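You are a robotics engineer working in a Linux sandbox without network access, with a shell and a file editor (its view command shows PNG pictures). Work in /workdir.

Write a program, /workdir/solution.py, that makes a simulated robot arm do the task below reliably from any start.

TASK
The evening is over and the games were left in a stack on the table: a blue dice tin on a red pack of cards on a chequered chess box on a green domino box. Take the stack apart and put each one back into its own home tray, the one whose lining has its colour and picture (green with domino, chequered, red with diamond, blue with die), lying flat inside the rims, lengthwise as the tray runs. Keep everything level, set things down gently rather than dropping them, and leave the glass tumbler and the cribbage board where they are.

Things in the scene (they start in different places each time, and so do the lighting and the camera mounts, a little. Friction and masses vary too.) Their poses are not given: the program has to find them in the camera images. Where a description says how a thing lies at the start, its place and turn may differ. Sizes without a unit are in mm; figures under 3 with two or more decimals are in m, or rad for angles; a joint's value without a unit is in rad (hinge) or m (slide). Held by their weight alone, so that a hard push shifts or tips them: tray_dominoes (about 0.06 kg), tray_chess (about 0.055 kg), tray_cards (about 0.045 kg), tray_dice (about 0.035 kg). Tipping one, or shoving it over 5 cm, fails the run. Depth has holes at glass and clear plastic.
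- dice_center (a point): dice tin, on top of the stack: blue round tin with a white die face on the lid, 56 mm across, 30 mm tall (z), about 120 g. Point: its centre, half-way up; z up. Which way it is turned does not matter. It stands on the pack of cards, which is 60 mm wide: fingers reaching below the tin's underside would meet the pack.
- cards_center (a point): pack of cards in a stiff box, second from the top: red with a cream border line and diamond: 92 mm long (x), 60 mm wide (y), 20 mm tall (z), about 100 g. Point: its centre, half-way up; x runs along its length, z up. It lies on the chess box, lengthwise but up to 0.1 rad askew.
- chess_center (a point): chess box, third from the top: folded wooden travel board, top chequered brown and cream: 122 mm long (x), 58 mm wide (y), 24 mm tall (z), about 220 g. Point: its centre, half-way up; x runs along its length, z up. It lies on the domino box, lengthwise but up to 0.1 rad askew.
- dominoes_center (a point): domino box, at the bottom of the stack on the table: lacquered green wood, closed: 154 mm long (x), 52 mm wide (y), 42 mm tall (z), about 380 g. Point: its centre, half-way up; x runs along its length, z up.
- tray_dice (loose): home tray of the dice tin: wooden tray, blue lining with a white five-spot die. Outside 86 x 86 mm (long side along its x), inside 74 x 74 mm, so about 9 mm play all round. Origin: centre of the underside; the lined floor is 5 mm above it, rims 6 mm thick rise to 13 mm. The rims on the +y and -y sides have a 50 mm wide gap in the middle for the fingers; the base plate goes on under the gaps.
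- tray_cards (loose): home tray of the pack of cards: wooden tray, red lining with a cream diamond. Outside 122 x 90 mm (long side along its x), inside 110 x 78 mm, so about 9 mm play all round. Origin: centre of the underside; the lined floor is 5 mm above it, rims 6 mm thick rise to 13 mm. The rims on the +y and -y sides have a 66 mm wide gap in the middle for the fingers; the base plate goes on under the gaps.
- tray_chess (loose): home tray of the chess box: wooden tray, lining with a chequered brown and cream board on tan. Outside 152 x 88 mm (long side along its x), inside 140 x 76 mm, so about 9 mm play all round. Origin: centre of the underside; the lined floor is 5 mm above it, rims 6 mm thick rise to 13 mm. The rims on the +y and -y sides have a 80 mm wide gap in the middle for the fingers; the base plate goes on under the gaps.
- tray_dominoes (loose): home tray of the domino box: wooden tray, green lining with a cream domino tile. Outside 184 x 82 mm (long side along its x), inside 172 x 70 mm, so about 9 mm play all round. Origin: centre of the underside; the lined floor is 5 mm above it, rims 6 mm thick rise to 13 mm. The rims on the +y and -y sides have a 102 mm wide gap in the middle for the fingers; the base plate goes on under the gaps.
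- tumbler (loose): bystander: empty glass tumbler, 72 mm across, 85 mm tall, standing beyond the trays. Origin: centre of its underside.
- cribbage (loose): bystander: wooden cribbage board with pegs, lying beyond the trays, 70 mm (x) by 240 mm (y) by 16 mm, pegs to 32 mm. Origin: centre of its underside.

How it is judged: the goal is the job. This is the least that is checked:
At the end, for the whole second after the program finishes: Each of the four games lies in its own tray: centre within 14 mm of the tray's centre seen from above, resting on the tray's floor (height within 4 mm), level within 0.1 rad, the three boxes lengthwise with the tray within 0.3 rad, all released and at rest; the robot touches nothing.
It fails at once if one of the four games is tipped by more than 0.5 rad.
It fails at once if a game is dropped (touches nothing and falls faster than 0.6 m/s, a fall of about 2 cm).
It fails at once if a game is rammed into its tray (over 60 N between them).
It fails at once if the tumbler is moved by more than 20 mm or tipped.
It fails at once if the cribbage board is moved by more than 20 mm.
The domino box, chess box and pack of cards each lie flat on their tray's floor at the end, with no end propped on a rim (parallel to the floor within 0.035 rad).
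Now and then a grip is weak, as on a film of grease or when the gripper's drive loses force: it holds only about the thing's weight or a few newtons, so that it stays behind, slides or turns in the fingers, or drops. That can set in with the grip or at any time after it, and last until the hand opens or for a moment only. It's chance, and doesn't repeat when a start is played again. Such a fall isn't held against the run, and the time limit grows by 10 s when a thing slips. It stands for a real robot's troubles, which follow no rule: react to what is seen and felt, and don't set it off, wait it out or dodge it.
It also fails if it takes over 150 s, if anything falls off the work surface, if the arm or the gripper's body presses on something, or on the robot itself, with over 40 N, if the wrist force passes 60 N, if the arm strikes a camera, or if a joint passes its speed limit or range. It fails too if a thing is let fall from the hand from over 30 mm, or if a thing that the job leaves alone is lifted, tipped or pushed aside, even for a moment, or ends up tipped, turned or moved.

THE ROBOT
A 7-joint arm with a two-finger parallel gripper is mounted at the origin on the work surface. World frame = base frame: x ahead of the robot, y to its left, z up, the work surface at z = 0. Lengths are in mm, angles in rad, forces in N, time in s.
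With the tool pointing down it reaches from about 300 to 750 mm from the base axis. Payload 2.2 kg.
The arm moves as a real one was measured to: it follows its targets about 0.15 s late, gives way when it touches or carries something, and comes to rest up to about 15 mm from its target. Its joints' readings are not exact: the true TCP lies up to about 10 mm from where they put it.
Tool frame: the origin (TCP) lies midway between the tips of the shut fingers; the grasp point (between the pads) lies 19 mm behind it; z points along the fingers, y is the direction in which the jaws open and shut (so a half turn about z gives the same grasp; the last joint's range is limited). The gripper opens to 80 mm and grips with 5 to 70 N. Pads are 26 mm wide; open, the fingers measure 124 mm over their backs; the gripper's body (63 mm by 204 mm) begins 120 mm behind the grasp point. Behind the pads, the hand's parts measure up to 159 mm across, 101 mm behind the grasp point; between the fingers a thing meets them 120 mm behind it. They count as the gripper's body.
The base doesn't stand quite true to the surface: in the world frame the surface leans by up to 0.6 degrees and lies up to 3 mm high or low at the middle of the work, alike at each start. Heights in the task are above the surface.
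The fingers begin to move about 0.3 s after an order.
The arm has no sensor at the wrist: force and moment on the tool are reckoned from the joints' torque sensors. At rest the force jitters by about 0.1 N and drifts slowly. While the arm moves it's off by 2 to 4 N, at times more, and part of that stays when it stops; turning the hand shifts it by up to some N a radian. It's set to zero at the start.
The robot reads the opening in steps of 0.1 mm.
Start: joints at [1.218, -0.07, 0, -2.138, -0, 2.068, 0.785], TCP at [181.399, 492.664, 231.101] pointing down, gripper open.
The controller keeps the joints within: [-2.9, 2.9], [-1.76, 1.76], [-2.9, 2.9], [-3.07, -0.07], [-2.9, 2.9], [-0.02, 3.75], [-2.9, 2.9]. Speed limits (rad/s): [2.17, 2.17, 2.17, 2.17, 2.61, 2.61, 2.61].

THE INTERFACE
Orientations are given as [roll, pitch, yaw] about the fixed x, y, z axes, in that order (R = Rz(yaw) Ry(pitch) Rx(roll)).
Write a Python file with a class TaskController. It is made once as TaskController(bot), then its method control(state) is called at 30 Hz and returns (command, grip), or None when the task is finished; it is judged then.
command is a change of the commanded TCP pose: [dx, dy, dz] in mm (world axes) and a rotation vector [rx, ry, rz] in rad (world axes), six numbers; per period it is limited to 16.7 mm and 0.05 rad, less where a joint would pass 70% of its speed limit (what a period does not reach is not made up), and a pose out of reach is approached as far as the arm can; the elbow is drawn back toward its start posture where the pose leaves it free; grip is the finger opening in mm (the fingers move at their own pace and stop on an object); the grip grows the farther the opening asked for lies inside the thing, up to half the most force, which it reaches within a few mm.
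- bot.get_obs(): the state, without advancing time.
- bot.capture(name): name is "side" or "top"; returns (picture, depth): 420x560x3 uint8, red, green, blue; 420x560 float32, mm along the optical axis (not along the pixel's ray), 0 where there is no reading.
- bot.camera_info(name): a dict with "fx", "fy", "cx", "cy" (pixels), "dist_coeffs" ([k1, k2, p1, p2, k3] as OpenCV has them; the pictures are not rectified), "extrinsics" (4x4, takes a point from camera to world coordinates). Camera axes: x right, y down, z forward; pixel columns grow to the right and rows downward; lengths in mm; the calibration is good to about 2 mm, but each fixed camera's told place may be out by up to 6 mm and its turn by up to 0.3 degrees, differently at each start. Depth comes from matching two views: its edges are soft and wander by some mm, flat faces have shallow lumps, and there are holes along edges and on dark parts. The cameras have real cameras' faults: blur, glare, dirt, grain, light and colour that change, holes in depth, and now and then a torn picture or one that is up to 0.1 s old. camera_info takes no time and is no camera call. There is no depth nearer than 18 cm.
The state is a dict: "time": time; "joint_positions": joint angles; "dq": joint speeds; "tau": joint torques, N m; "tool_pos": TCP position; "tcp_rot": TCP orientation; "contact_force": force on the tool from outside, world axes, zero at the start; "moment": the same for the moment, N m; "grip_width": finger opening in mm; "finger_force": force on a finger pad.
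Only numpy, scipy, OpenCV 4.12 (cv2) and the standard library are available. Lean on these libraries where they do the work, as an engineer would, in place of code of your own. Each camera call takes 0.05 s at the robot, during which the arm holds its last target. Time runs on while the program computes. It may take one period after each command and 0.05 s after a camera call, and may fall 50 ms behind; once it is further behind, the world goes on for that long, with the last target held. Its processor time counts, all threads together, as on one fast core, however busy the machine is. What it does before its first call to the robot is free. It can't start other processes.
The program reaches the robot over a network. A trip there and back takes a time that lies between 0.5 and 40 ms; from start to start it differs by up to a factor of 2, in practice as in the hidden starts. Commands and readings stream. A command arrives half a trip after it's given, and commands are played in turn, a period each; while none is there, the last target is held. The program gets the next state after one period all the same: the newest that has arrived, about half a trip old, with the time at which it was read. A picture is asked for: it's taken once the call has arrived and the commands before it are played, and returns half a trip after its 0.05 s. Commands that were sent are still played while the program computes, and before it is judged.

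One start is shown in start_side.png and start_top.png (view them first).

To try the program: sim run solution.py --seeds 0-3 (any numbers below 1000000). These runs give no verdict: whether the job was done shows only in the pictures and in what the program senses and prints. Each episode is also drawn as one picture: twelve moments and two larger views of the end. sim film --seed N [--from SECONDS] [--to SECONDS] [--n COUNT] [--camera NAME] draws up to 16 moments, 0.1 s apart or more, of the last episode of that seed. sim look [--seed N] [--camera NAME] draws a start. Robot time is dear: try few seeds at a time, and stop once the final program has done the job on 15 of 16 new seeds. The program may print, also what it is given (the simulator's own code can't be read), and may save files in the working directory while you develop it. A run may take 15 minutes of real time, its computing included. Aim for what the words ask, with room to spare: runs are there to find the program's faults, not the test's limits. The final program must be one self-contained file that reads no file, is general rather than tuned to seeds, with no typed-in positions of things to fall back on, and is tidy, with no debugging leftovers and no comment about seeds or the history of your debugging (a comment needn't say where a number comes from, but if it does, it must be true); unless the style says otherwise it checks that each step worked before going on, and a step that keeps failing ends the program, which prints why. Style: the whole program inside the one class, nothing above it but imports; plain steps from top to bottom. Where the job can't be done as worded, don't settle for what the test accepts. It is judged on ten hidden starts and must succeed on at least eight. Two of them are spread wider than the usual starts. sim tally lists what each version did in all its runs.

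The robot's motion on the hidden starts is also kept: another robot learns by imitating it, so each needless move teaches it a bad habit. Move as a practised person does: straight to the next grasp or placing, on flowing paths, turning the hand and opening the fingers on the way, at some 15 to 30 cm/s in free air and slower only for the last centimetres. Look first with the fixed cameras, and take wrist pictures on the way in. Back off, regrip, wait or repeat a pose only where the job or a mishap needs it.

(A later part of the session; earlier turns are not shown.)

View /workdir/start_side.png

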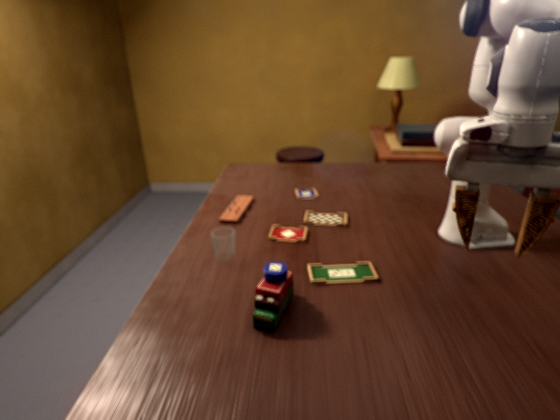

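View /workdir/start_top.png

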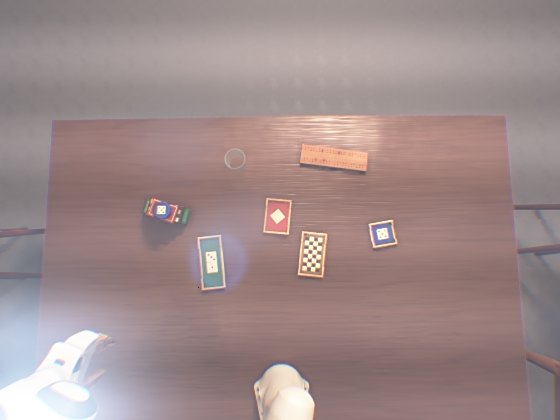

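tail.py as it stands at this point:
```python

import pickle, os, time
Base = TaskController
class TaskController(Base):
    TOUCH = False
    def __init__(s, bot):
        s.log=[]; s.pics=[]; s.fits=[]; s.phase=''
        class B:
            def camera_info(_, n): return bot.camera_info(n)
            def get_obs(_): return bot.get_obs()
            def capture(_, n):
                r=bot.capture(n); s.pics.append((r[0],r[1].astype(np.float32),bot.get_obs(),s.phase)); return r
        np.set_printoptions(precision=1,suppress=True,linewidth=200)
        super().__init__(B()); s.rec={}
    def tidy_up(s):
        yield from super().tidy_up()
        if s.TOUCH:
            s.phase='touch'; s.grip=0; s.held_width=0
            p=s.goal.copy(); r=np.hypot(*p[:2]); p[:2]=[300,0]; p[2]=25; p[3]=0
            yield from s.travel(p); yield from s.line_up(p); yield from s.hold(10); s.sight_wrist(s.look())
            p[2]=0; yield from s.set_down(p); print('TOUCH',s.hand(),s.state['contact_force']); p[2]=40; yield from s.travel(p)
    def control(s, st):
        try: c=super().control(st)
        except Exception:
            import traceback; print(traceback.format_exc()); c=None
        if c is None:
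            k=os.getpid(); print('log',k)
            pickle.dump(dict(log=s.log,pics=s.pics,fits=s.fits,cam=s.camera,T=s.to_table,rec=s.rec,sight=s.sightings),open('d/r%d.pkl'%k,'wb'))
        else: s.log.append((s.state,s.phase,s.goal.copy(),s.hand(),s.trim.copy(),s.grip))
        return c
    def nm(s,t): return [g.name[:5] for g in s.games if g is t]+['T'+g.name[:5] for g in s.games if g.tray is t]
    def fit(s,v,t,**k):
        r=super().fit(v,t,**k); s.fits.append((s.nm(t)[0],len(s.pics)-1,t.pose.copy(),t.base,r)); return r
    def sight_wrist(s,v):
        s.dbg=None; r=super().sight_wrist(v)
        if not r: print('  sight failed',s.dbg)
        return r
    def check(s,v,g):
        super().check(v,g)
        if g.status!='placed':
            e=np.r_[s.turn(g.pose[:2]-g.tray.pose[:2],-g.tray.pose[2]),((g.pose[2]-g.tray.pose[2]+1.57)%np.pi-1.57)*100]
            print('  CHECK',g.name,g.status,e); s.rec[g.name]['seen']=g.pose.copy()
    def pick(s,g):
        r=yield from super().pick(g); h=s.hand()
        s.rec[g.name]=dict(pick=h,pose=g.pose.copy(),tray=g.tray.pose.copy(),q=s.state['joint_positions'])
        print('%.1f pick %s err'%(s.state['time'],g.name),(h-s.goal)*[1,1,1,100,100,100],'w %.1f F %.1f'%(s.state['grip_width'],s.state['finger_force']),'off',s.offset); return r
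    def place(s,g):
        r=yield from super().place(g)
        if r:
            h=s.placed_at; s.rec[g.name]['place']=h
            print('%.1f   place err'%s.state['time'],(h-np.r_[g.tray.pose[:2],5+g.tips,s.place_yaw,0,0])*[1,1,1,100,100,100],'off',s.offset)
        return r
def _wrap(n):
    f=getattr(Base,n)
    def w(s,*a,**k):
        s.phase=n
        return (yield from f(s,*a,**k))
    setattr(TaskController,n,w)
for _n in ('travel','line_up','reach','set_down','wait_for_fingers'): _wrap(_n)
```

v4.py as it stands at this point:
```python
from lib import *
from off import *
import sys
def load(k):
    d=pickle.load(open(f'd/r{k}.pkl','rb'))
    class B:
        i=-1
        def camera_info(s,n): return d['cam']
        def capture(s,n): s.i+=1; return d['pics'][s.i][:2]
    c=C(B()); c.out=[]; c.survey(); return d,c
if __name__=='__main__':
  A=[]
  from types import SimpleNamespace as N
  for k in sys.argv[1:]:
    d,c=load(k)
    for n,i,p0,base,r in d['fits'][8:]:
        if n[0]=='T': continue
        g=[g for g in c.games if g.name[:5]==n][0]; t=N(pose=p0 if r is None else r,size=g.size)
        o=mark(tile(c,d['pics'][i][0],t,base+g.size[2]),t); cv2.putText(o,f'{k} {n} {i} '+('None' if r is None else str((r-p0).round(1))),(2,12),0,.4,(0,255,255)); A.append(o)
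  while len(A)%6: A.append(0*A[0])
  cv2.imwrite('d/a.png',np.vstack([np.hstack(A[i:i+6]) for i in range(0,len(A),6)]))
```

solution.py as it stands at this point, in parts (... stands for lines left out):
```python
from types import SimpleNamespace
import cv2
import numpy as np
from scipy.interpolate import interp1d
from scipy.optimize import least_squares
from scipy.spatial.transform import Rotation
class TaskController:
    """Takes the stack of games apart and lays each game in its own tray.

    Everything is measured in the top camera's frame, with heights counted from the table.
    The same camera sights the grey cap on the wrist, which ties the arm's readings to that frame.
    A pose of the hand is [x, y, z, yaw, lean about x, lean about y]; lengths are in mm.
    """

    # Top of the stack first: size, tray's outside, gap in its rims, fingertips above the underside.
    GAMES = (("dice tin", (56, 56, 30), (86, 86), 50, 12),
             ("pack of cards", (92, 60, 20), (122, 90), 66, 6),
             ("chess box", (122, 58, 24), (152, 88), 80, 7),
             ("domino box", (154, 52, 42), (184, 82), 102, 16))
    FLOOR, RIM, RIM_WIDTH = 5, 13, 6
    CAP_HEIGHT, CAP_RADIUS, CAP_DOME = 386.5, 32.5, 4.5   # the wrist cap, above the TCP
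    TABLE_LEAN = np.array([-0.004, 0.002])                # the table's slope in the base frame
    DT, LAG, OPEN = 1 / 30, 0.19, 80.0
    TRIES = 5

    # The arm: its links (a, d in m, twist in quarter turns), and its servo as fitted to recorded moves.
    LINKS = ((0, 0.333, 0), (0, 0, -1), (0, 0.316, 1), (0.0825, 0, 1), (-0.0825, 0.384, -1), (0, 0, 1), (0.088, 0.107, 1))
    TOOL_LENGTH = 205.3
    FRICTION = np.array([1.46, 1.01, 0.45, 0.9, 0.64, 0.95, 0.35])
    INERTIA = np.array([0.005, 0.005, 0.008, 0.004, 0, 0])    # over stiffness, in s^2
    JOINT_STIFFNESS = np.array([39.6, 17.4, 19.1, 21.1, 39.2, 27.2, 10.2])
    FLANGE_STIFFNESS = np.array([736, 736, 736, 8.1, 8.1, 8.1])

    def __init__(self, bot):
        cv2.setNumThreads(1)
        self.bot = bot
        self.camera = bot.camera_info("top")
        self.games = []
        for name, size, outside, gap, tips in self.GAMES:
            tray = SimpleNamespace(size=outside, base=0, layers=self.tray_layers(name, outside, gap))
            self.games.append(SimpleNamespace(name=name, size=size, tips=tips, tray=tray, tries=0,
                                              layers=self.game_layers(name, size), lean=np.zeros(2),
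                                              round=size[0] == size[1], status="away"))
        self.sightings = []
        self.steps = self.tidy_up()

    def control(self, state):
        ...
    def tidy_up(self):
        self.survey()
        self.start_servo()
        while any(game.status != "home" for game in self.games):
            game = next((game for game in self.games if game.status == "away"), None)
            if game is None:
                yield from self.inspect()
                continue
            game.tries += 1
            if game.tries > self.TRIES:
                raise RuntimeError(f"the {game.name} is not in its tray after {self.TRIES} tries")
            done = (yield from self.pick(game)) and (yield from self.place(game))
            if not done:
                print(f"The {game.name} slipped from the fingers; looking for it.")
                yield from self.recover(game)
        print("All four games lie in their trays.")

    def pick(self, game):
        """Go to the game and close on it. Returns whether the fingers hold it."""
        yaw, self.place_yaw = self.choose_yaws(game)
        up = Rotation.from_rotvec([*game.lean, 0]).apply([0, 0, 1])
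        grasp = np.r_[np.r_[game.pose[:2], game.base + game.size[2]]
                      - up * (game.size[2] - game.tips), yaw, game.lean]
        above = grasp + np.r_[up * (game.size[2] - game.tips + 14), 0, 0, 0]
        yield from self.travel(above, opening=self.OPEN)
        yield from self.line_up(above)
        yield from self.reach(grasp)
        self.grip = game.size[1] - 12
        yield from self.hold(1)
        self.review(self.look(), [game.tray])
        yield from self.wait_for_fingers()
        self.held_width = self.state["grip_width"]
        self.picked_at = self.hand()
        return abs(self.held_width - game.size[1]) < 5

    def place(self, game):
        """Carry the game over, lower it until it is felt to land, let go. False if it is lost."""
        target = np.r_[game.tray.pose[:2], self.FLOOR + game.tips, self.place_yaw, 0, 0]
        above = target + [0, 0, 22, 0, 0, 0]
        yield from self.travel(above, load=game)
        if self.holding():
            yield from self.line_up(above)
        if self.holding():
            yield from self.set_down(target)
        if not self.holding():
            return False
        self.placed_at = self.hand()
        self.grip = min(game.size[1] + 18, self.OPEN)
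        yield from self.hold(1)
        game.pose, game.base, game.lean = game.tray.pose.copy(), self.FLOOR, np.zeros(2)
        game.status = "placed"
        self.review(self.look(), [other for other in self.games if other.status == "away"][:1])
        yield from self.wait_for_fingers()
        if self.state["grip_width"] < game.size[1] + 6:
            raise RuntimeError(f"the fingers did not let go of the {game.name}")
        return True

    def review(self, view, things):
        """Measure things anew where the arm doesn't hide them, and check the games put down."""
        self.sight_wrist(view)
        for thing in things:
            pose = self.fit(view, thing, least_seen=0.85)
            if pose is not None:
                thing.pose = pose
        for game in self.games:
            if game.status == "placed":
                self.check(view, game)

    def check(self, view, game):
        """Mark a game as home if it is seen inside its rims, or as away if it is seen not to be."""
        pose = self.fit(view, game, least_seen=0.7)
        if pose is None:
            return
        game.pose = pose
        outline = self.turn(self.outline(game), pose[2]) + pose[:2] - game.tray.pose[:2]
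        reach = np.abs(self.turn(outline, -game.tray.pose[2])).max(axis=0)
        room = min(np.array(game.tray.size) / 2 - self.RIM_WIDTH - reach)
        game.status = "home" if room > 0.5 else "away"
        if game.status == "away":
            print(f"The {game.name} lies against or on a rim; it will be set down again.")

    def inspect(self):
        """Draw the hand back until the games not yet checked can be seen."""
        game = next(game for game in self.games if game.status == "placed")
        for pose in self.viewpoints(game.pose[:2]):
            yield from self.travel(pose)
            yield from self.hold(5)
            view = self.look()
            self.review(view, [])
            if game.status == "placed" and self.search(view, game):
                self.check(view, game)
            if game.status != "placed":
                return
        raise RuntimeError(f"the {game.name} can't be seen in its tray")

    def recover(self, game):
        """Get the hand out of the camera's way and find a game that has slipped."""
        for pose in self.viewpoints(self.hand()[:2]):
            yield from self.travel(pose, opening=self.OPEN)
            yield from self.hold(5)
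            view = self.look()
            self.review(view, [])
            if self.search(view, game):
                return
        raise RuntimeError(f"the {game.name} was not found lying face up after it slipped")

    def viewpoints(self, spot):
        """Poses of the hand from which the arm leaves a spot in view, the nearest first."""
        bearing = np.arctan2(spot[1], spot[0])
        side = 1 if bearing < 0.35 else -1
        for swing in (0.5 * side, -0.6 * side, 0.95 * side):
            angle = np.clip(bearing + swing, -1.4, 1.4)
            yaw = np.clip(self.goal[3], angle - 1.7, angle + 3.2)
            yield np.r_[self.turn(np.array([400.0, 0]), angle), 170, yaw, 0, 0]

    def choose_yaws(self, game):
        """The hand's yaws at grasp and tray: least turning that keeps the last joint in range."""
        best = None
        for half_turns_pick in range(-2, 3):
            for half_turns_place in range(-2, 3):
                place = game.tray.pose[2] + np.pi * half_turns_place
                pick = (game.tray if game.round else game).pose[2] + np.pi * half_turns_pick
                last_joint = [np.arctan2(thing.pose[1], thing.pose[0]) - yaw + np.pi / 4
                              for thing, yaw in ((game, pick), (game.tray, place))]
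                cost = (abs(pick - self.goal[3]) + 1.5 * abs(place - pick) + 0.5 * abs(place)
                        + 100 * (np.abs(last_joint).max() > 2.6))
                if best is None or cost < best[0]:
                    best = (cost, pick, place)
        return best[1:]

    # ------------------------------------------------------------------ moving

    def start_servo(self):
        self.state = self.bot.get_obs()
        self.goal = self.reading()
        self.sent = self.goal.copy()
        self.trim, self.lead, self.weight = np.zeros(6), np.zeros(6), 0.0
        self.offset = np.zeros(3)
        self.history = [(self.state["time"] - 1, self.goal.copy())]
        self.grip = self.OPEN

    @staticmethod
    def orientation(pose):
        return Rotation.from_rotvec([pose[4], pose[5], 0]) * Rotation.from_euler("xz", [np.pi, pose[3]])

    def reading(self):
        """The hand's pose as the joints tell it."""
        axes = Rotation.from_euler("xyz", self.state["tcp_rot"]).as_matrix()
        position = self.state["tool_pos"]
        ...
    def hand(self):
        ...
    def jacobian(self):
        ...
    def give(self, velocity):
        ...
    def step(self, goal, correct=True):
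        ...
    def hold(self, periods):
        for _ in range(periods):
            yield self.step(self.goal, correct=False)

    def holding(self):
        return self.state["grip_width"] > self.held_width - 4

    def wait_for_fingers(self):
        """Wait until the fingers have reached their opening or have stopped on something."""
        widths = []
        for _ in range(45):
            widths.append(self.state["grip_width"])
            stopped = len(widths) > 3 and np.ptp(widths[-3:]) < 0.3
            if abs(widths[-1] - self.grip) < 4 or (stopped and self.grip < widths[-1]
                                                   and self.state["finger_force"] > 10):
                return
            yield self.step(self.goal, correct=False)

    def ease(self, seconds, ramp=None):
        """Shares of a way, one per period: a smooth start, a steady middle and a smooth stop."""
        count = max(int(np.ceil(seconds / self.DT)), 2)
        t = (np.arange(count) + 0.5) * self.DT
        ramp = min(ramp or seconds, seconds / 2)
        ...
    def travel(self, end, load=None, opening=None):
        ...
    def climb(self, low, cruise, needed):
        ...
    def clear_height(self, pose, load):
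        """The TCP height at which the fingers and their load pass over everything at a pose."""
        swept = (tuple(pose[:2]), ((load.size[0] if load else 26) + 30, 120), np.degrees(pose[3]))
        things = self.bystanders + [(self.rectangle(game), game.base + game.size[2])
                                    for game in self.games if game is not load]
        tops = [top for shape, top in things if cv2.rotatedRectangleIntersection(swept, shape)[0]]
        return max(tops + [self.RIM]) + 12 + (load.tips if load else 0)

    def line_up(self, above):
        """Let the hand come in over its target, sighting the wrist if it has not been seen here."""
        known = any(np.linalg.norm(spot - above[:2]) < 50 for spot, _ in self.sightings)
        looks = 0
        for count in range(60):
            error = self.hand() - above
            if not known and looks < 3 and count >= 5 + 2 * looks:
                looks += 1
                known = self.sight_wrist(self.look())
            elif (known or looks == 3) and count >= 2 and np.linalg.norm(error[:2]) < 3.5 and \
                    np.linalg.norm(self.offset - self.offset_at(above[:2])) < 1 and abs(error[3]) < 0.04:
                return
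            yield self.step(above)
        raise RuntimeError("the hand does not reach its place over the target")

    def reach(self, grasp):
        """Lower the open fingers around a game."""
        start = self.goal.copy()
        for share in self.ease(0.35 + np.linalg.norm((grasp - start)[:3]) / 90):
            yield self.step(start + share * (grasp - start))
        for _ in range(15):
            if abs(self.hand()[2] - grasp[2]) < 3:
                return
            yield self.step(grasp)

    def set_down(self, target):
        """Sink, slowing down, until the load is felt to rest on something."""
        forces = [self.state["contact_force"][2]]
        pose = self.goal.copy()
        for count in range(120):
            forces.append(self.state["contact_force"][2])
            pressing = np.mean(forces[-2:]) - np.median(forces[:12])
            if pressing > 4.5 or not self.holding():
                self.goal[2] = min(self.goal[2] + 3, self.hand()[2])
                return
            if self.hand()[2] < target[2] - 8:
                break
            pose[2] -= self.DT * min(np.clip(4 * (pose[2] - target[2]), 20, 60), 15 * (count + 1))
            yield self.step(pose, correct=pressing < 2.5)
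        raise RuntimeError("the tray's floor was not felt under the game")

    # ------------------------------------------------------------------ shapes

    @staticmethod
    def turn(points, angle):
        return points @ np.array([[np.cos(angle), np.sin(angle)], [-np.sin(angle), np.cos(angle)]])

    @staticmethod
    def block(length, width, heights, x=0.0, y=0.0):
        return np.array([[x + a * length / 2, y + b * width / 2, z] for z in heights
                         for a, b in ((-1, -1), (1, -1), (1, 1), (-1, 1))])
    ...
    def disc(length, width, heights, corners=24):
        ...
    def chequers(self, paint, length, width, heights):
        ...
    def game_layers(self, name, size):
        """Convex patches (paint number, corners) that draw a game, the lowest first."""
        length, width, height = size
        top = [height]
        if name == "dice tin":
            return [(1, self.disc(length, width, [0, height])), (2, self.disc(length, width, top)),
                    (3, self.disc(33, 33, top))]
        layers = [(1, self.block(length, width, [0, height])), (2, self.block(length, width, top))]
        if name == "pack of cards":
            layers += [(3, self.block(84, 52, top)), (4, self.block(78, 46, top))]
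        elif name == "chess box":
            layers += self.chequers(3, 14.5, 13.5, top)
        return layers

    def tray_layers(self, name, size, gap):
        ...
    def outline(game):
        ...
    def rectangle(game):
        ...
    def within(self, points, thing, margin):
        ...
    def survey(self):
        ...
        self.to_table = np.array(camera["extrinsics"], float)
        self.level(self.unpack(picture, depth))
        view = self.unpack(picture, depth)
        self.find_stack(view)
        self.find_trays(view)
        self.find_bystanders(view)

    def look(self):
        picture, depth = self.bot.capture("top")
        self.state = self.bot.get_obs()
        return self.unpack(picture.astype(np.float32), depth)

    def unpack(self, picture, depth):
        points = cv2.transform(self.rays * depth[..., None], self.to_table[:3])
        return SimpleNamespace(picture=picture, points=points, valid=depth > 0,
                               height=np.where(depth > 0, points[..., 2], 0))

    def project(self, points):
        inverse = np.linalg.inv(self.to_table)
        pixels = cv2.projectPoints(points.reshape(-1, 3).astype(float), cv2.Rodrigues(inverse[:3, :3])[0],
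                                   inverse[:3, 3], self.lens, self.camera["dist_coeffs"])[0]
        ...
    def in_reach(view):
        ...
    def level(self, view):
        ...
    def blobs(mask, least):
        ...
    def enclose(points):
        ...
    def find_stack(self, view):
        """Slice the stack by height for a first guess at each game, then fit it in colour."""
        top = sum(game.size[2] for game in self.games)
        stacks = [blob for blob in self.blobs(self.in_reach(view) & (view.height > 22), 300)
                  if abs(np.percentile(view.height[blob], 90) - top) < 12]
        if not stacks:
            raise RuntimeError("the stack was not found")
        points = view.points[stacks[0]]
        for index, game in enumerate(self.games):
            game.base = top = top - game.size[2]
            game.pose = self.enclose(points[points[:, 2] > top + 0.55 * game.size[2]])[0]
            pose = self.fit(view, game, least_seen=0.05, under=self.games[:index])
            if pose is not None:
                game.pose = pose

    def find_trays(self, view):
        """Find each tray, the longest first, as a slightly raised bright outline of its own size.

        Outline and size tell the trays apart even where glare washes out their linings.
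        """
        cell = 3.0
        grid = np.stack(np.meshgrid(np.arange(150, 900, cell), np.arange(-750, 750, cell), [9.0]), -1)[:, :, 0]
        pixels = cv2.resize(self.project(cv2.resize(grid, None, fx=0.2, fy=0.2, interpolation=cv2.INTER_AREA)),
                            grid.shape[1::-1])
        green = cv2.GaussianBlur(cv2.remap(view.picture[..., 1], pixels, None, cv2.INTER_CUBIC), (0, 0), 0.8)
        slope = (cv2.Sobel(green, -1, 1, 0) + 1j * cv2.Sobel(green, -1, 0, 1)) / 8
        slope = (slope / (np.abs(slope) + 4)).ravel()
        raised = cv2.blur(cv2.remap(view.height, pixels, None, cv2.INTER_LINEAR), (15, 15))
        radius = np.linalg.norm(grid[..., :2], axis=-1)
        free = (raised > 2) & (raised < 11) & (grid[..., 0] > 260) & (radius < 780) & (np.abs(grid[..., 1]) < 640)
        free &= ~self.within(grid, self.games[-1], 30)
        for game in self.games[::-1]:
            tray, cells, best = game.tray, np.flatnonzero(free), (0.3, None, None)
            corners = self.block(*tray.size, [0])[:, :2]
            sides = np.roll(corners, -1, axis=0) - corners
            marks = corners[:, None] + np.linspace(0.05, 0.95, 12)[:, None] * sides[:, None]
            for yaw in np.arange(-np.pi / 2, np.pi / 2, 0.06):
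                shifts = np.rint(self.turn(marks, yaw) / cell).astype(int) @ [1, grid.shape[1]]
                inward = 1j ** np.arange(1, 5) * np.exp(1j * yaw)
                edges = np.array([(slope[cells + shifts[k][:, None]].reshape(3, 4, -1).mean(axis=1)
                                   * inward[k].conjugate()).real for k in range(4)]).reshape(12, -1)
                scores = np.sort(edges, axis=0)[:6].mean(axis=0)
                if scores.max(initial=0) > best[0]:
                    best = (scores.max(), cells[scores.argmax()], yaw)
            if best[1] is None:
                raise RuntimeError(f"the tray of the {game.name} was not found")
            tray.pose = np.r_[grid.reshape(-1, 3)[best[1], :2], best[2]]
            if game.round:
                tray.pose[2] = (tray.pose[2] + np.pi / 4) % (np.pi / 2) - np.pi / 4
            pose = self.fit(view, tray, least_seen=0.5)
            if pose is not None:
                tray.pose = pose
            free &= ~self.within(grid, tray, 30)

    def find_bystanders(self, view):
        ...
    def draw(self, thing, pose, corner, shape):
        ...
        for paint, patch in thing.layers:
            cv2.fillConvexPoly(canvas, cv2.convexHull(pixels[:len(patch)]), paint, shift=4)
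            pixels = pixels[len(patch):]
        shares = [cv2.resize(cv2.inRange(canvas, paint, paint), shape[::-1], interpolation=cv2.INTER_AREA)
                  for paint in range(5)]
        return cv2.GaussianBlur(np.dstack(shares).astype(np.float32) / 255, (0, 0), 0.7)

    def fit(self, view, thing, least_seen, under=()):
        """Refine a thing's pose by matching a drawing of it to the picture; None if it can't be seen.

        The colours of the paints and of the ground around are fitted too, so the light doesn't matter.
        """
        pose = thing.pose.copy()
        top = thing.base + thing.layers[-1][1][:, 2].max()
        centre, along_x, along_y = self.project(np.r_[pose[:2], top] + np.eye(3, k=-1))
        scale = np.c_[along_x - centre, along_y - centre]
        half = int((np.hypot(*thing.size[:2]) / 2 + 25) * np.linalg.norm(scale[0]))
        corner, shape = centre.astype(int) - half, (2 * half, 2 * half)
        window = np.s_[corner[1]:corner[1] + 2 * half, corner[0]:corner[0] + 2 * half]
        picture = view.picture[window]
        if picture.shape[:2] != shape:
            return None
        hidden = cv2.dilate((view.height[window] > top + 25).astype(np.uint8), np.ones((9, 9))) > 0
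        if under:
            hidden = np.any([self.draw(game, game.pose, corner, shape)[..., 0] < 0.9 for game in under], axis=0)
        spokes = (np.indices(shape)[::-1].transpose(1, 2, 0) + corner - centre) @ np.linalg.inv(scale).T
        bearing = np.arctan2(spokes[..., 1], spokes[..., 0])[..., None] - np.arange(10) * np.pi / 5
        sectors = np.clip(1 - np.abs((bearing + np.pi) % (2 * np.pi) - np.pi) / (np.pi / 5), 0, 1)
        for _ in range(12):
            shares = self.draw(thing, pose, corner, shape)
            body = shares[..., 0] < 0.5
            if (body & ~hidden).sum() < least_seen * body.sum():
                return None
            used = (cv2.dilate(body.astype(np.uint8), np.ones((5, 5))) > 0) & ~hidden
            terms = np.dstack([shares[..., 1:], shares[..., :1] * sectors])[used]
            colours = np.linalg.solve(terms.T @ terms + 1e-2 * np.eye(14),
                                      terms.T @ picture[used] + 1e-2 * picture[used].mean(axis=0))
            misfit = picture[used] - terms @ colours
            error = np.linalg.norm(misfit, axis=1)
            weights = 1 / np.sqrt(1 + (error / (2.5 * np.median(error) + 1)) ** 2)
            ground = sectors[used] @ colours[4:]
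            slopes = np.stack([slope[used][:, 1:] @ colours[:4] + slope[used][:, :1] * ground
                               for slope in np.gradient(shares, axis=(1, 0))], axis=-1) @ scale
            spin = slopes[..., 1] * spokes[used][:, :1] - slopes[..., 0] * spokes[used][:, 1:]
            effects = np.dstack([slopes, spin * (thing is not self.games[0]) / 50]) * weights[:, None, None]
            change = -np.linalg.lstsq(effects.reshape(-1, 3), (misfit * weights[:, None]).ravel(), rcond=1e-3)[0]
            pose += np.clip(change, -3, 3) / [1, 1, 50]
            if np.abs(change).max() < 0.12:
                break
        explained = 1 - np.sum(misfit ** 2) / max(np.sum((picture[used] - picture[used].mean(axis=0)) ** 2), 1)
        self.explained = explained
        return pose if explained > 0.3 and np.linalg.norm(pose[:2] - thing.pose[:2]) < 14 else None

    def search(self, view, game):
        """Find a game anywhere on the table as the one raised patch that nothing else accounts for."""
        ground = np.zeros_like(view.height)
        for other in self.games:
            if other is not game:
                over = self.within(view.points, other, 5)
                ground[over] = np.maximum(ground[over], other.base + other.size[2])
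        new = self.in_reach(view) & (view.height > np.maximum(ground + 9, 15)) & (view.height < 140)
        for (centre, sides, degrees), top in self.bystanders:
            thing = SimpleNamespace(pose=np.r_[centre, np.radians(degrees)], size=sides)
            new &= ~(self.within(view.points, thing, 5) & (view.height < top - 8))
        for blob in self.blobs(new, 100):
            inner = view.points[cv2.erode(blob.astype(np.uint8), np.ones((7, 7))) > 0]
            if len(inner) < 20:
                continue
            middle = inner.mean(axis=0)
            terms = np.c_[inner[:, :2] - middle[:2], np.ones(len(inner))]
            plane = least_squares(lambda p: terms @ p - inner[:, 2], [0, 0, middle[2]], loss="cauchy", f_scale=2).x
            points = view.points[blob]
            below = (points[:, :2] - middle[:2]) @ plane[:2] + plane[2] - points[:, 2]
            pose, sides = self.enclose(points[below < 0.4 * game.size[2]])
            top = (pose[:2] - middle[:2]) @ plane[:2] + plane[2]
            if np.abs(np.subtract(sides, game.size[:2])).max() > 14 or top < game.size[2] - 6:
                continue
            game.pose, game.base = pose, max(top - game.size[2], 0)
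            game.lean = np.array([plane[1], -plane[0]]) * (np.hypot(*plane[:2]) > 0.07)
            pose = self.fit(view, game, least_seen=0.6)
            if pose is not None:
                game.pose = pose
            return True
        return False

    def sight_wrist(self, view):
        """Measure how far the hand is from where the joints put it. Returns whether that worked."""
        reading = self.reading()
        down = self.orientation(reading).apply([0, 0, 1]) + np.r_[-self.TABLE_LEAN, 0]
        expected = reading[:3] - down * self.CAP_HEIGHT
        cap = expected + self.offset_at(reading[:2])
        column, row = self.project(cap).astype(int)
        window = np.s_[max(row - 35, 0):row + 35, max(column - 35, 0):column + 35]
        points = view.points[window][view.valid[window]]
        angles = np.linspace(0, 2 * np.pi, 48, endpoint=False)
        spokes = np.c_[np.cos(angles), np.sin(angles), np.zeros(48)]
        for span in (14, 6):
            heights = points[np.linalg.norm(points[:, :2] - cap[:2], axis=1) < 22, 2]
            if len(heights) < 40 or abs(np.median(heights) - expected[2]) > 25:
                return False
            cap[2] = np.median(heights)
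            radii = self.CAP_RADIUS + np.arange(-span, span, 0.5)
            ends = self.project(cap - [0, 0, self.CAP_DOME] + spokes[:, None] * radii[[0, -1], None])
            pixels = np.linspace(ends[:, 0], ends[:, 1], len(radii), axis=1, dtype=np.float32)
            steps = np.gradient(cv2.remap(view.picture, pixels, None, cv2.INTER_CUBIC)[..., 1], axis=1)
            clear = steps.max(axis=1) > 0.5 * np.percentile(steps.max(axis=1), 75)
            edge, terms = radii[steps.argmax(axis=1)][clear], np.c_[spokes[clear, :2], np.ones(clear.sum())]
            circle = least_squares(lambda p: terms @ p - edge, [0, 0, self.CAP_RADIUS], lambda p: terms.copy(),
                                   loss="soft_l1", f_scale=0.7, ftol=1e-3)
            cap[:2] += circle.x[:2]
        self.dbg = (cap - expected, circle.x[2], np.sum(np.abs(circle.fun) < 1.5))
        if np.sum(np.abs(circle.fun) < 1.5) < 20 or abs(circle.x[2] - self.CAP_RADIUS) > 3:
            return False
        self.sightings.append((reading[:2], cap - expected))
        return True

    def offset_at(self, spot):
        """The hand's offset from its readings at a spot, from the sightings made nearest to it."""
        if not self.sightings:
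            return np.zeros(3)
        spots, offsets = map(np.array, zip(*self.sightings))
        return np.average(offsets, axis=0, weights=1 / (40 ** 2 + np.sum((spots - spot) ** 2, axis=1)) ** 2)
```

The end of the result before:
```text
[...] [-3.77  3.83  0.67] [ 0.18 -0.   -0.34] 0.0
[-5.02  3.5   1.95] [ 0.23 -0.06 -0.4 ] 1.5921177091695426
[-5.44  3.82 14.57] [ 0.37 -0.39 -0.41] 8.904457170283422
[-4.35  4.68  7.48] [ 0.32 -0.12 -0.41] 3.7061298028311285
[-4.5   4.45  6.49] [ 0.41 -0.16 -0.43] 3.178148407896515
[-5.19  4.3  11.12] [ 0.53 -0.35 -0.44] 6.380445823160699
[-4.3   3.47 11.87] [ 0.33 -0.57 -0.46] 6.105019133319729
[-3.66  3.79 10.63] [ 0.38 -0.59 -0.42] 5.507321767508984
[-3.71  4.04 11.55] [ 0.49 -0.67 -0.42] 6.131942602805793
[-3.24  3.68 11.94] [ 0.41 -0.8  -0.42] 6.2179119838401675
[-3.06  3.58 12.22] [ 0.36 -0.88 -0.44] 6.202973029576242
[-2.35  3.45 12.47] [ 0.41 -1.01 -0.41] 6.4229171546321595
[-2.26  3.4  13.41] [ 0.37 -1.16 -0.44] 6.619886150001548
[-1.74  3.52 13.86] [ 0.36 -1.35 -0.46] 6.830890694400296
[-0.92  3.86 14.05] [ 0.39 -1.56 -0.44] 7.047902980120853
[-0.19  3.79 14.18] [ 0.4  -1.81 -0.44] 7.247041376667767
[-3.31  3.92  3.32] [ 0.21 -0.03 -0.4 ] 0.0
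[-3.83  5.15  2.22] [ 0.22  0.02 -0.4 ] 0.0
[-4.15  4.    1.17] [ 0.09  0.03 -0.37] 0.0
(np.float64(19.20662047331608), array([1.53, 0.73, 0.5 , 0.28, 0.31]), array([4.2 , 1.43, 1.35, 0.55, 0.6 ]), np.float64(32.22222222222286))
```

```bash
cd /workdir; python3 - <<'E'
s=open('solution.py').read()
def cut(a,b,new):
    global s
    i=s.index(a); j=s.index(b,i) if b else len(s); s=s[:i]+new+s[j:]
cut('    # Top of the stack first','    # The arm: its','''    # Top of the stack first: size, weight (N), tray's outside, gap in its rims, and how far
    # above the underside the fingertips take hold.
    GAMES = (("dice tin", (56, 56, 30), 1.2, (86, 86), 50, 12),
             ("pack of cards", (92, 60, 20), 1.0, (122, 90), 66, 6),
             ("chess box", (122, 58, 24), 2.2, (152, 88), 80, 7),
             ("domino box", (154, 52, 42), 3.7, (184, 82), 102, 16))
    FLOOR, RIM, RIM_WIDTH = 5, 13, 6
    TABLE_LEAN = np.array([-0.004, 0.002])    # the table's slope in the base frame
    DT, OPEN, TRIES = 1 / 30, 80.0, 5

    # The wrist cap: a slanted, slightly domed disc, high above the TCP and a little ahead of it.
    CAP_HEIGHT, CAP_AHEAD, CAP_RADIUS, CAP_SLANT, CAP_DOME = 389.5, 9.0, 33.2, 0.22, 2.5

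''')
s=s.replace("    TOOL_LENGTH = 205.3\n","    TOOL_LENGTH, LAG = 205.3, 0.19\n")
cut('        for name, size, outside','        self.sightings = []','''        for name, size, weight, outside, gap, tips in self.GAMES:
            tray = SimpleNamespace(size=(*outside, self.RIM), base=0, round=False,
                                   layers=self.tray_layers(name, outside, gap))
            self.games.append(SimpleNamespace(name=name, size=size, weight=weight, tips=tips, tray=tray,
                                              layers=self.game_layers(name, size), round=size[0] == size[1],
                                              lean=np.zeros(2), status="away", tries=0))
''')
cut('    def pick(self','    def viewpoints','''    def pick(self, game):
        """Go to the game and close on it. Returns whether the fingers hold it."""
        yaw, game.place_yaw = self.choose_yaws(game)
        up = Rotation.from_rotvec([*game.lean, 0]).apply([0, 0, 1])
        depth = game.size[2] - game.tips
        grasp = np.r_[np.r_[game.pose[:2], game.base + game.size[2]] - depth * up, yaw, game.lean]
        back = np.r_[(depth + 12) * up, 0, 0, 0]
        yield from self.travel(grasp + back, opening=self.OPEN)
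        yield from self.line_up(grasp + back)
        for _ in range(3):
            side = yield from self.reach(grasp)
            if not side:
                break
            print(f"A finger landed on the {game.name}; moving over.")
            grasp[:2] += self.turn(np.array([0, 7.0 * side]), yaw)
            yield from self.travel(grasp + back)
            yield from self.line_up(grasp + back)
        else:
            return False
        for attempt in range(3):
            self.grip = game.size[1] - 12
            yield from self.hold(3)
            if attempt == 0:
                self.review(self.look(), game.tray)
            yield from self.wait_for_fingers()
            self.held_width = self.state["grip_width"]
            fits = abs(self.held_width - game.size[1] + 2) < 4
            if fits and self.state["finger_force"] > 12:
                game.picked_at = self.hand()
                game.in_hand = np.r_[self.turn(game.pose[:2] - game.picked_at[:2], -yaw)[0], 0,
                                     grasp[2] - game.picked_at[2]]
                return True
            print(f"The grip on the {game.name} is not firm.")
            self.grip = self.OPEN
            yield from self.wait_for_fingers()
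            if not fits:
                break
        return False

    def place(self, game):
        """Carry the game over, lower it until it is felt to land, let go. False if it is lost."""
        target = np.r_[game.tray.pose[:2] - self.turn(game.in_hand[:2], game.place_yaw),
                       self.FLOOR + game.tips - game.in_hand[2], game.place_yaw, 0, 0]
        above = target + [0, 0, 26, 0, 0, 0]
        self.weight = game.weight
        yield from self.travel(above, load=game)
        if self.holding():
            yield from self.line_up(above)
        if self.holding():
            yield from self.set_down(target)
        self.weight = 0
        if not self.holding():
            return False
        self.grip = min(game.size[1] + 18, self.OPEN)
        yield from self.hold(3)
        view = self.look()
        game.placed_at = self.hand()
        self.review(view, next((other for other in self.games if other.status == "away" and other is not game), None))
        game.pose, game.base, game.lean = game.tray.pose.copy(), self.FLOOR, np.zeros(2)
        game.status = "placed"
        yield from self.wait_for_fingers()
        if self.state["grip_width"] < game.size[1] + 6:
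            raise RuntimeError(f"the fingers did not let go of the {game.name}")
        return True

    def review(self, view, wanted_next=None):
        """Sight the wrist, measure the thing needed next anew, and check the games put down."""
        self.sight_wrist(view)
        if wanted_next is not None and self.share_seen(view, wanted_next) > 0.8:
            self.locate(view, wanted_next)
        for game in self.games:
            if game.status == "placed" and self.share_seen(view, game) > 0.9:
                if self.locate(view, game) or self.search(view, game):
                    self.judge(game)

    def judge(self, game):
        """A game is home if it was seen to lie on its tray's floor, clear of the rims."""
        outline = self.turn(game.layers[1][1][:, :2], game.pose[2]) + game.pose[:2] - game.tray.pose[:2]
        reach = np.abs(self.turn(outline, -game.tray.pose[2])).max(axis=0)
        room = min(np.array(game.tray.size[:2]) / 2 - self.RIM_WIDTH - reach)
        home = room > 1 and game.base < self.RIM and not game.lean.any()
        if game.status == "placed" and not home:
            print(f"The {game.name} does not lie clear of the rims; it will be set down again.")
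        game.status = "home" if home else "away"

    def inspect(self):
        """Draw the hand back until a game not yet checked can be seen."""
        game = next(game for game in self.games if game.status == "placed")
        for pose in self.viewpoints(game.pose[:2]):
            yield from self.travel(pose)
            yield from self.hold(3)
            self.review(self.look())
            if game.status != "placed":
                return
        raise RuntimeError(f"the {game.name} can't be seen in its tray")

    def recover(self, game):
        """Get the hand out of the camera's way and find a game that has slipped, and what it may have shifted."""
        hand = self.hand()
        game.pose, game.base = hand[[0, 1, 3]], hand[2] - game.tips
        for pose in self.viewpoints(hand[:2]):
            yield from self.travel(pose, opening=self.OPEN)
            yield from self.hold(5)
            view = self.look()
            if self.search(view, game):
                break
        else:
            raise RuntimeError(f"the {game.name} was not found lying face up after it slipped")
        for other in self.games:
            if self.share_seen(view, other.tray) > 0.4:
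                self.locate(view, other.tray, [g for g in self.games if self.within(g.pose, other.tray, 80)])
            if other.status == "home" and np.linalg.norm(other.pose[:2] - game.pose[:2]) < 200:
                other.status = "placed"
        self.judge(game)

''')
s=s.replace('''            game = next((game for game in self.games if game.status == "away"), None)
''','''            game = self.next_game()
''')
s=s.replace('''    def pick(self''','''    def next_game(self):
        """The highest game that is still to be put away."""
        return max((game for game in self.games if game.status == "away"), key=lambda game: game.base, default=None)

    def pick(self''')
s=s.replace('''        self.review(view, next((other for other in self.games if other.status == "away" and other is not game), None))
        game.pose, game.base, game.lean = game.tray.pose.copy(), self.FLOOR, np.zeros(2)
        game.status = "placed"
''','''        game.pose, game.base, game.lean = game.tray.pose.copy(), self.FLOOR, np.zeros(2)
        game.status = "placed"
        self.review(view, self.next_game())
''')
cut('    def wait_for_fingers','    def ease','''    def wait_for_fingers(self):
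        """Wait until the fingers are near the opening asked for, or have closed on something."""
        widths = []
        for _ in range(45):
            widths.append(self.state["grip_width"])
            closed = self.grip < widths[-1] < self.OPEN - 12 and len(widths) > 3 and np.ptp(widths[-3:]) < 0.3
            if closed or abs(widths[-1] - self.grip) < 4:
                return
            yield self.step(self.goal, correct=False)

''')
s=s.replace("max(tops + [self.RIM]) + 12 + (load.tips if load else 0)","max(tops + [self.RIM]) + (16 + load.tips if load else 12)")
cut('    def line_up','    # ------------------------------------------------------------------ shapes','''    def line_up(self, above):
        """Let the hand come in over its target, sighting the wrist if it has not been seen here."""
        sighted = any(np.linalg.norm(spot - above[:2]) < 50 for spot, _ in self.sightings)
        looks = 0
        for count in range(90):
            error = self.reading() + np.r_[self.offset_at(above[:2]), 0, 0, 0] - above
            if not sighted and looks < 3:
                if count >= 3 + 2 * looks:
                    looks += 1
                    sighted = self.sight_wrist(self.look())
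            elif not self.sightings:
                raise RuntimeError("the wrist can't be made out in the top picture")
            elif np.linalg.norm(error[:2]) < 4 and abs(error[3]) < 0.05:
                return
            yield self.step(above)
        raise RuntimeError("the hand does not reach its place over the target")

    def reach(self, grasp):
        """Lower the open fingers around a game. If one lands on it, return its side: 1 left, -1 right."""
        start, force, moment = self.goal.copy(), self.state["contact_force"][2], self.state["moment"]
        shares = self.ease(0.35 + np.linalg.norm((grasp - start)[:3]) / 90)
        for count, share in enumerate(np.r_[shares, np.ones(20)]):
            if self.state["finger_force"] > 2 and self.state["contact_force"][2] - force > 4:
                self.goal = self.hand()
                return 1 if self.turn((self.state["moment"] - moment)[:2], -grasp[3])[0] > 0 else -1
            if count >= len(shares) and self.hand()[2] < grasp[2] + 3:
                break
            yield self.step(start + share * (grasp - start))
        return 0

    def set_down(self, target):
        """Sink, slowing down, until the load rests. A touch that comes early is pressed home, to lay it flat."""
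        forces = [self.state["contact_force"][2]]
        pose = self.goal.copy()
        for count in range(120):
            forces.append(self.state["contact_force"][2])
            pressing = np.mean(forces[-2:]) - np.median(forces[:12])
            height = self.hand()[2] - target[2]
            if pressing > (3.5 if height < 4 else 10) or height < -6 or not self.holding():
                self.goal[2] = min(self.goal[2] + 2, self.hand()[2])
                return
            pose[2] -= self.DT * min(np.clip(5 * (pose[2] - target[2]), 22, 65), 15 * (count + 1))
            yield self.step(pose, correct=pressing < 2.5)
        raise RuntimeError("the tray's floor was not felt under the game")

''')
s=s.replace('''self.block(78, 46, top))]
''','''self.block(78, 46, top)),
                       (3, self.disc(46, 42, top, corners=4))]
''').replace('''self.chequers(3, 14.5, 13.5, top)
''','''self.chequers(3, 14, 14, top)
        else:
            layers.append((3, self.block(43, 23, top)))
''')
cut('    @staticmethod\n    def outline','    @staticmethod\n    def rectangle','')
cut('    def look(self','    def unpack','''    def look(self):
        before = self.reading()
        picture, depth = self.bot.capture("top")
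        self.state = self.bot.get_obs()
        view = self.unpack(picture.astype(np.float32), depth)
        view.reading = (before + self.reading()) / 2
        return view

''')
s=s.replace('''            pose = self.fit(view, game, least_seen=0.05, under=self.games[:index])
            if pose is not None:
                game.pose = pose
''','''            self.locate(view, game, self.games[:index])
''')
cut('            if game.round:\n                tray.pose','            free &=','''            turns = (0, np.pi / 2) if game.round else (0,)    # a square tray's gaps may face either way
            tray.pose = max((self.fit(view, tray, tray.pose + [0, 0, turn]) for turn in turns), key=lambda f: f[0])[1]
''')
cut('    def fit(self','    def search','''    def share_seen(self, view, thing):
        """The share of a thing's top that nothing taller hides from the camera."""
        top = thing.base + thing.size[2]
        spots = np.stack(np.meshgrid(*[np.linspace(-side / 2, side / 2, 9) for side in thing.size[:2]]), -1)
        pixels = self.project(np.dstack([self.turn(spots, thing.pose[2]) + thing.pose[:2], np.full((9, 9), top)]))
        return 1 - cv2.remap(self.taller(view, top), pixels, None, cv2.INTER_NEAREST, borderValue=1).mean()

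    @staticmethod
    def taller(view, top):
        return cv2.dilate((view.height > top + 15).astype(np.uint8), np.ones((7, 7), np.uint8))

    def window(self, thing):
        """The square of the picture around a thing: its corner pixel, its shape and its slice."""
        centre, beside = self.project(np.r_[thing.pose[:2], thing.base + thing.size[2]] + np.eye(2, 3, -1))
        half = int((np.hypot(*thing.size[:2]) / 2 + 30) * np.linalg.norm(beside - centre))
        corner = np.clip(centre.astype(int) - half, 0, np.array(self.rays.shape[1::-1]) - 2 * half)
        return corner, (2 * half, 2 * half), np.s_[corner[1]:corner[1] + 2 * half, corner[0]:corner[0] + 2 * half]

    def pixels_per_mm(self, thing):
        centre, *moved = self.project(np.r_[thing.pose[:2], thing.base + thing.size[2]] + np.eye(3, k=-1))
        return centre, (np.array(moved) - centre).T

    def locate(self, view, thing, under=()):
        """Measure a thing anew near its last pose. Returns whether it is there."""
        starts = [thing.pose]
        is_game = any(thing is game for game in self.games)
        if is_game and not under:
            starts = [self.slide(view, thing)]
        score, pose = max((self.fit(view, thing, start, under) for start in starts), key=lambda f: f[0])
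        if score < 0.45 or np.linalg.norm(pose[:2] - starts[0][:2]) > 12:
            return False
        if is_game and not under:
            there = SimpleNamespace(pose=pose, size=thing.size)
            window = self.window(thing)[2]
            heights = view.height[window][self.within(view.points[window], there, -12)]
            if len(heights) < 10 or abs(np.median(heights) - thing.base - thing.size[2]) > 8:
                return False
        thing.pose = pose
        return True

    def slide(self, view, game):
        """A game's rough place near its last pose: where its top's pattern and its height match best."""
        corner, shape, window = self.window(game)
        shares = self.draw(game, game.pose, corner, shape)[7:-7, 7:-7]
        face = shares[..., 2:].sum(axis=2)
        clear = 1 - self.taller(view, game.base + game.size[2])[window]
        height = np.clip(view.height[window] - game.base, 0, game.size[2]) * clear
        green = view.picture[window][..., 1]
        match = np.nan_to_num(cv2.matchTemplate(green, shares[..., 3], cv2.TM_CCOEFF_NORMED, mask=np.uint8(face > 0.5)),
                              posinf=0, neginf=0)
        match += 3 * cv2.matchTemplate(height.astype(np.float32), face, cv2.TM_CCOEFF_NORMED)
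        shift = np.array(cv2.minMaxLoc(match)[3]) - 7
        return game.pose + np.r_[np.linalg.solve(self.pixels_per_mm(game)[1], shift), 0]

    def fit(self, view, thing, start, under=()):
        """Refine a pose by matching a drawing of the thing to the picture: (share explained, pose).

        The colours of the paints and of the ground around are fitted too, so the light doesn't matter.
        """
        pose = start.copy()
        corner, shape, window = self.window(thing)
        centre, scale = self.pixels_per_mm(thing)
        picture = view.picture[window]
        hidden = self.taller(view, max(item.base + item.size[2] for item in (thing, *under)))[window] > 0
        for game in under:
            hidden |= self.draw(game, game.pose, corner, shape)[..., 0] < 0.9
        spokes = (np.indices(shape)[::-1].transpose(1, 2, 0) + corner - centre) @ np.linalg.inv(scale).T
        spokes += thing.pose[:2] - start[:2]
        bearing = np.arctan2(spokes[..., 1], spokes[..., 0])[..., None] - np.arange(10) * np.pi / 5
        sectors = np.clip(1 - np.abs((bearing + np.pi) % (2 * np.pi) - np.pi) / (np.pi / 5), 0, 1)
        for _ in range(12):
            shares = self.draw(thing, pose, corner, shape)
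            used = (cv2.dilate(np.uint8(shares[..., 0] < 0.5), np.ones((5, 5))) > 0) & ~hidden
            if used.sum() < 40:
                return 0, start
            seen = picture[used] - picture[used].mean(axis=0)
            terms = np.dstack([shares[..., 1:], shares[..., :1] * sectors])[used]
            colours = np.linalg.solve(terms.T @ terms + 0.01 * np.eye(14), terms.T @ seen)
            misfit = seen - terms @ colours
            error = np.linalg.norm(misfit, axis=1)
            weights = 1 / np.sqrt(1 + (error / (2.5 * np.median(error) + 1)) ** 2)
            ground = sectors[used] @ colours[4:]
            slopes = np.stack([slope[used][:, 1:] @ colours[:4] + slope[used][:, :1] * ground
                               for slope in np.gradient(shares, axis=(1, 0))], axis=-1) @ scale
            spin = slopes[..., 1] * spokes[used][:, :1] - slopes[..., 0] * spokes[used][:, 1:]
            effects = np.dstack([slopes, spin * (not thing.round) / 50]) * weights[:, None, None]
            change = -np.linalg.lstsq(effects.reshape(-1, 3), (misfit * weights[:, None]).ravel(), rcond=1e-3)[0]
            pose += np.clip(change, -3, 3) / [1, 1, 50]
            if np.abs(change).max() < 0.12:
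                break
        return 1 - np.sum(misfit ** 2) / max(np.sum(seen ** 2), 1), pose

''')
s=s.replace('''            pose = self.fit(view, game, least_seen=0.6)
            if pose is not None:
                game.pose = pose
''','''            self.locate(view, game)
''')
cut('    def sight_wrist','    def offset_at','''    def sight_wrist(self, view):
        """Measure how far the hand is from where the joints put it. Returns whether that worked."""
        up = self.orientation(view.reading).apply([0, 0, -1]) + np.r_[self.TABLE_LEAN, 0]
        ahead = np.cross(up, self.jacobian()[3:, 5])
        ahead *= np.sign(ahead[:2] @ view.reading[:2])
        expected = view.reading[:3] + up * self.CAP_HEIGHT + ahead * self.CAP_AHEAD
        cap = expected + self.offset_at(view.reading[:2])
        column, row = self.project(cap).astype(int)
        window = np.s_[max(row - 35, 0):row + 35, max(column - 35, 0):column + 35]
        points = view.points[window][view.valid[window]]
        spokes = self.disc(2, 2, [0], corners=48)[:, :2] @ [ahead - self.CAP_SLANT * up, np.cross(up, ahead)]
        for span in (20, 8, 5):
            on_cap = points[np.linalg.norm(points[:, :2] - cap[:2], axis=1) < 22] - cap
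            heights = on_cap[on_cap[:, 2] > -30] @ (up + self.CAP_SLANT * ahead)
            if len(heights) < 40:
                return False
            cap[2] += np.median(heights)
            radii = self.CAP_RADIUS + np.arange(-span, span, 0.5)
            ends = self.project(cap - up * self.CAP_DOME + spokes[:, None] * radii[[0, -1], None])
            pixels = np.linspace(ends[:, 0], ends[:, 1], len(radii), axis=1, dtype=np.float32)
            steps = np.gradient(cv2.remap(view.picture, pixels, None, cv2.INTER_CUBIC)[..., 1], axis=1)
            clear = steps.max(axis=1) >= 0.5 * np.percentile(steps.max(axis=1), 75)
            edge, terms = radii[steps.argmax(axis=1)][clear], np.c_[spokes[clear, :2], np.ones(clear.sum())]
            circle = least_squares(lambda p: terms @ p - edge, [0, 0, self.CAP_RADIUS], lambda p: terms.copy(),
                                   loss="soft_l1", f_scale=0.7, ftol=1e-3)
            cap[:2] += circle.x[:2]
        self.dbg = (cap - expected, circle.x[2], np.sum(np.abs(circle.fun) < 1.5))
        if np.sum(np.abs(circle.fun) < 1.5) < 20 or abs(circle.x[2] - self.CAP_RADIUS) > 2:
            return False
        self.sightings.append((view.reading[:2], cap - expected))
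        return True

''')
open('solution.py','w').write(s)

s=open('tail.py').read()
cut('    def fit(s','    def sight_wrist','''    def locate(s,v,t,under=()):
        p=t.pose.copy(); r=super().locate(v,t,under); s.fits.append((s.nm(t)[0],len(s.pics)-1,p,t.base,t.pose.copy() if r else None,s.score))
        if not r: print('  locate failed',s.nm(t),s.score)
        return r
    def fit(s,*a,**k):
        r=super().fit(*a,**k); s.score=round(float(r[0]),2); return r
''')
cut('    def check(s','    def pick(s','''    def judge(s,g):
        super().judge(g)
        e=np.r_[s.turn(g.pose[:2]-g.tray.pose[:2],-g.tray.pose[2]),((g.pose[2]-g.tray.pose[2]+1.57)%np.pi-1.57)*100*(not g.round)]
        print('      CHECK',g.name,g.status,e,s.score); s.rec[g.name].setdefault('seen',g.pose.copy())
''')
s=s.replace("h=s.placed_at","h=g.placed_at").replace("s.place_yaw","g.place_yaw").replace("g.tray.pose[:2],5+g.tips,","g.tray.pose[:2]-s.turn(g.in_hand[:2],g.place_yaw),5+g.tips-g.in_hand[2],").replace("['place']=h","['place']=h; s.rec[g.name]['q2']=s.state['joint_positions']")
open('tail.py','w').write(s)
s=open('off.py').read()
cut("    def fit(s","def tile",'''    def fit(s,v,t,st,under=()):
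        r=super().fit(v,t,st,under); s.v=v
        s.out.append('%s e%.3f'%(((r[1]-st)*[1,1,50]).round(1),r[0])); return r
''')
open('off.py','w').write(s)
E
sed -i 's/for n,i,p0,base,r in d\[.fits.\]\[8:\]/for n,i,p0,base,r,sc in d["fits"][4:]/; s/{k} {n} {i} /{k} {n} {i} {sc} /' v4.py
export OMP_NUM_THREADS=1; python3 off.py | cut -c1-150; cat > o2.py <<'E'
from v4 import *
from types import SimpleNamespace as N
for k in (17205,17206):
    d,c=load(k); c.out=[]
    for n,i,p0,base,r in d['fits'][8:]:
        if n[0]=='T': continue
        g=[g for g in c.games if g.name[:5]==n][0]; g.pose=p0.copy(); g.base=base; v=c.unpack(d['pics'][i][0].astype(np.float32),d['pics'][i][1])
        sh=c.share_seen(v,g)
        if sh>.8: t=time.time(); r=c.locate(v,g); print(k,n,i,round(sh,2),r,g.pose-p0,c.out[-1],round(time.time()-t,3))
    for p in d['pics'][3:]:
        c.state=p[2]; v=c.unpack(p[0].astype(np.float32),p[1]); v.reading=c.reading(); c.sightings=[]; t=time.time(); print(c.sight_wrist(v),v.reading[:3],*c.dbg,round(time.time()-t,3))
E
python3 o2.py
```

```text
Traceback (most recent call last):
  File "/workdir/off.py", line 21, in <module>
    d=pickle.load(open(f,'rb')); c=C(Bot(d)); c.out=[]; t=time.time(); c.survey(); print(f,round(time.time()-t,2),[b[1] for b in c.bystanders],' | '.join(c.out[:4]),'\n      ',' | '.join(c.out[4:]))
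                                                                       ~~~~~~~~^^
  File "/workdir/solution.py", line 486, in survey
    self.find_trays(view)
    ~~~~~~~~~~~~~~~^^^^^^
  File "/workdir/solution.py", line 569, in find_trays
    corners = self.block(*tray.size, [0])[:, :2]
              ~~~~~~~~~~^^^^^^^^^^^^^^^^^
  File "/workdir/solution.py", line 412, in block
    return np.array([[x + a * length / 2, y + b * width / 2, z] for z in heights
                                                                         ^^^^^^^
TypeError: 'int' object is not iterable
Traceback (most recent call last):
  File "/workdir/o2.py", line 4, in <module>
    d,c=load(k); c.out=[]
        ~~~~^^^
  File "/workdir/v4.py", line 10, in load
    c=C(B()); c.out=[]; c.survey(); return d,c
                        ~~~~~~~~^^
  File "/workdir/solution.py", line 486, in survey
    self.find_trays(view)
    ~~~~~~~~~~~~~~~^^^^^^
  File "/workdir/solution.py", line 569, in find_trays
    corners = self.block(*tray.size, [0])[:, :2]
              ~~~~~~~~~~^^^^^^^^^^^^^^^^^
  File "/workdir/solution.py", line 412, in block
    return np.array([[x + a * length / 2, y + b * width / 2, z] for z in heights
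                                                                         ^^^^^^^
TypeError: 'int' object is not iterable
```

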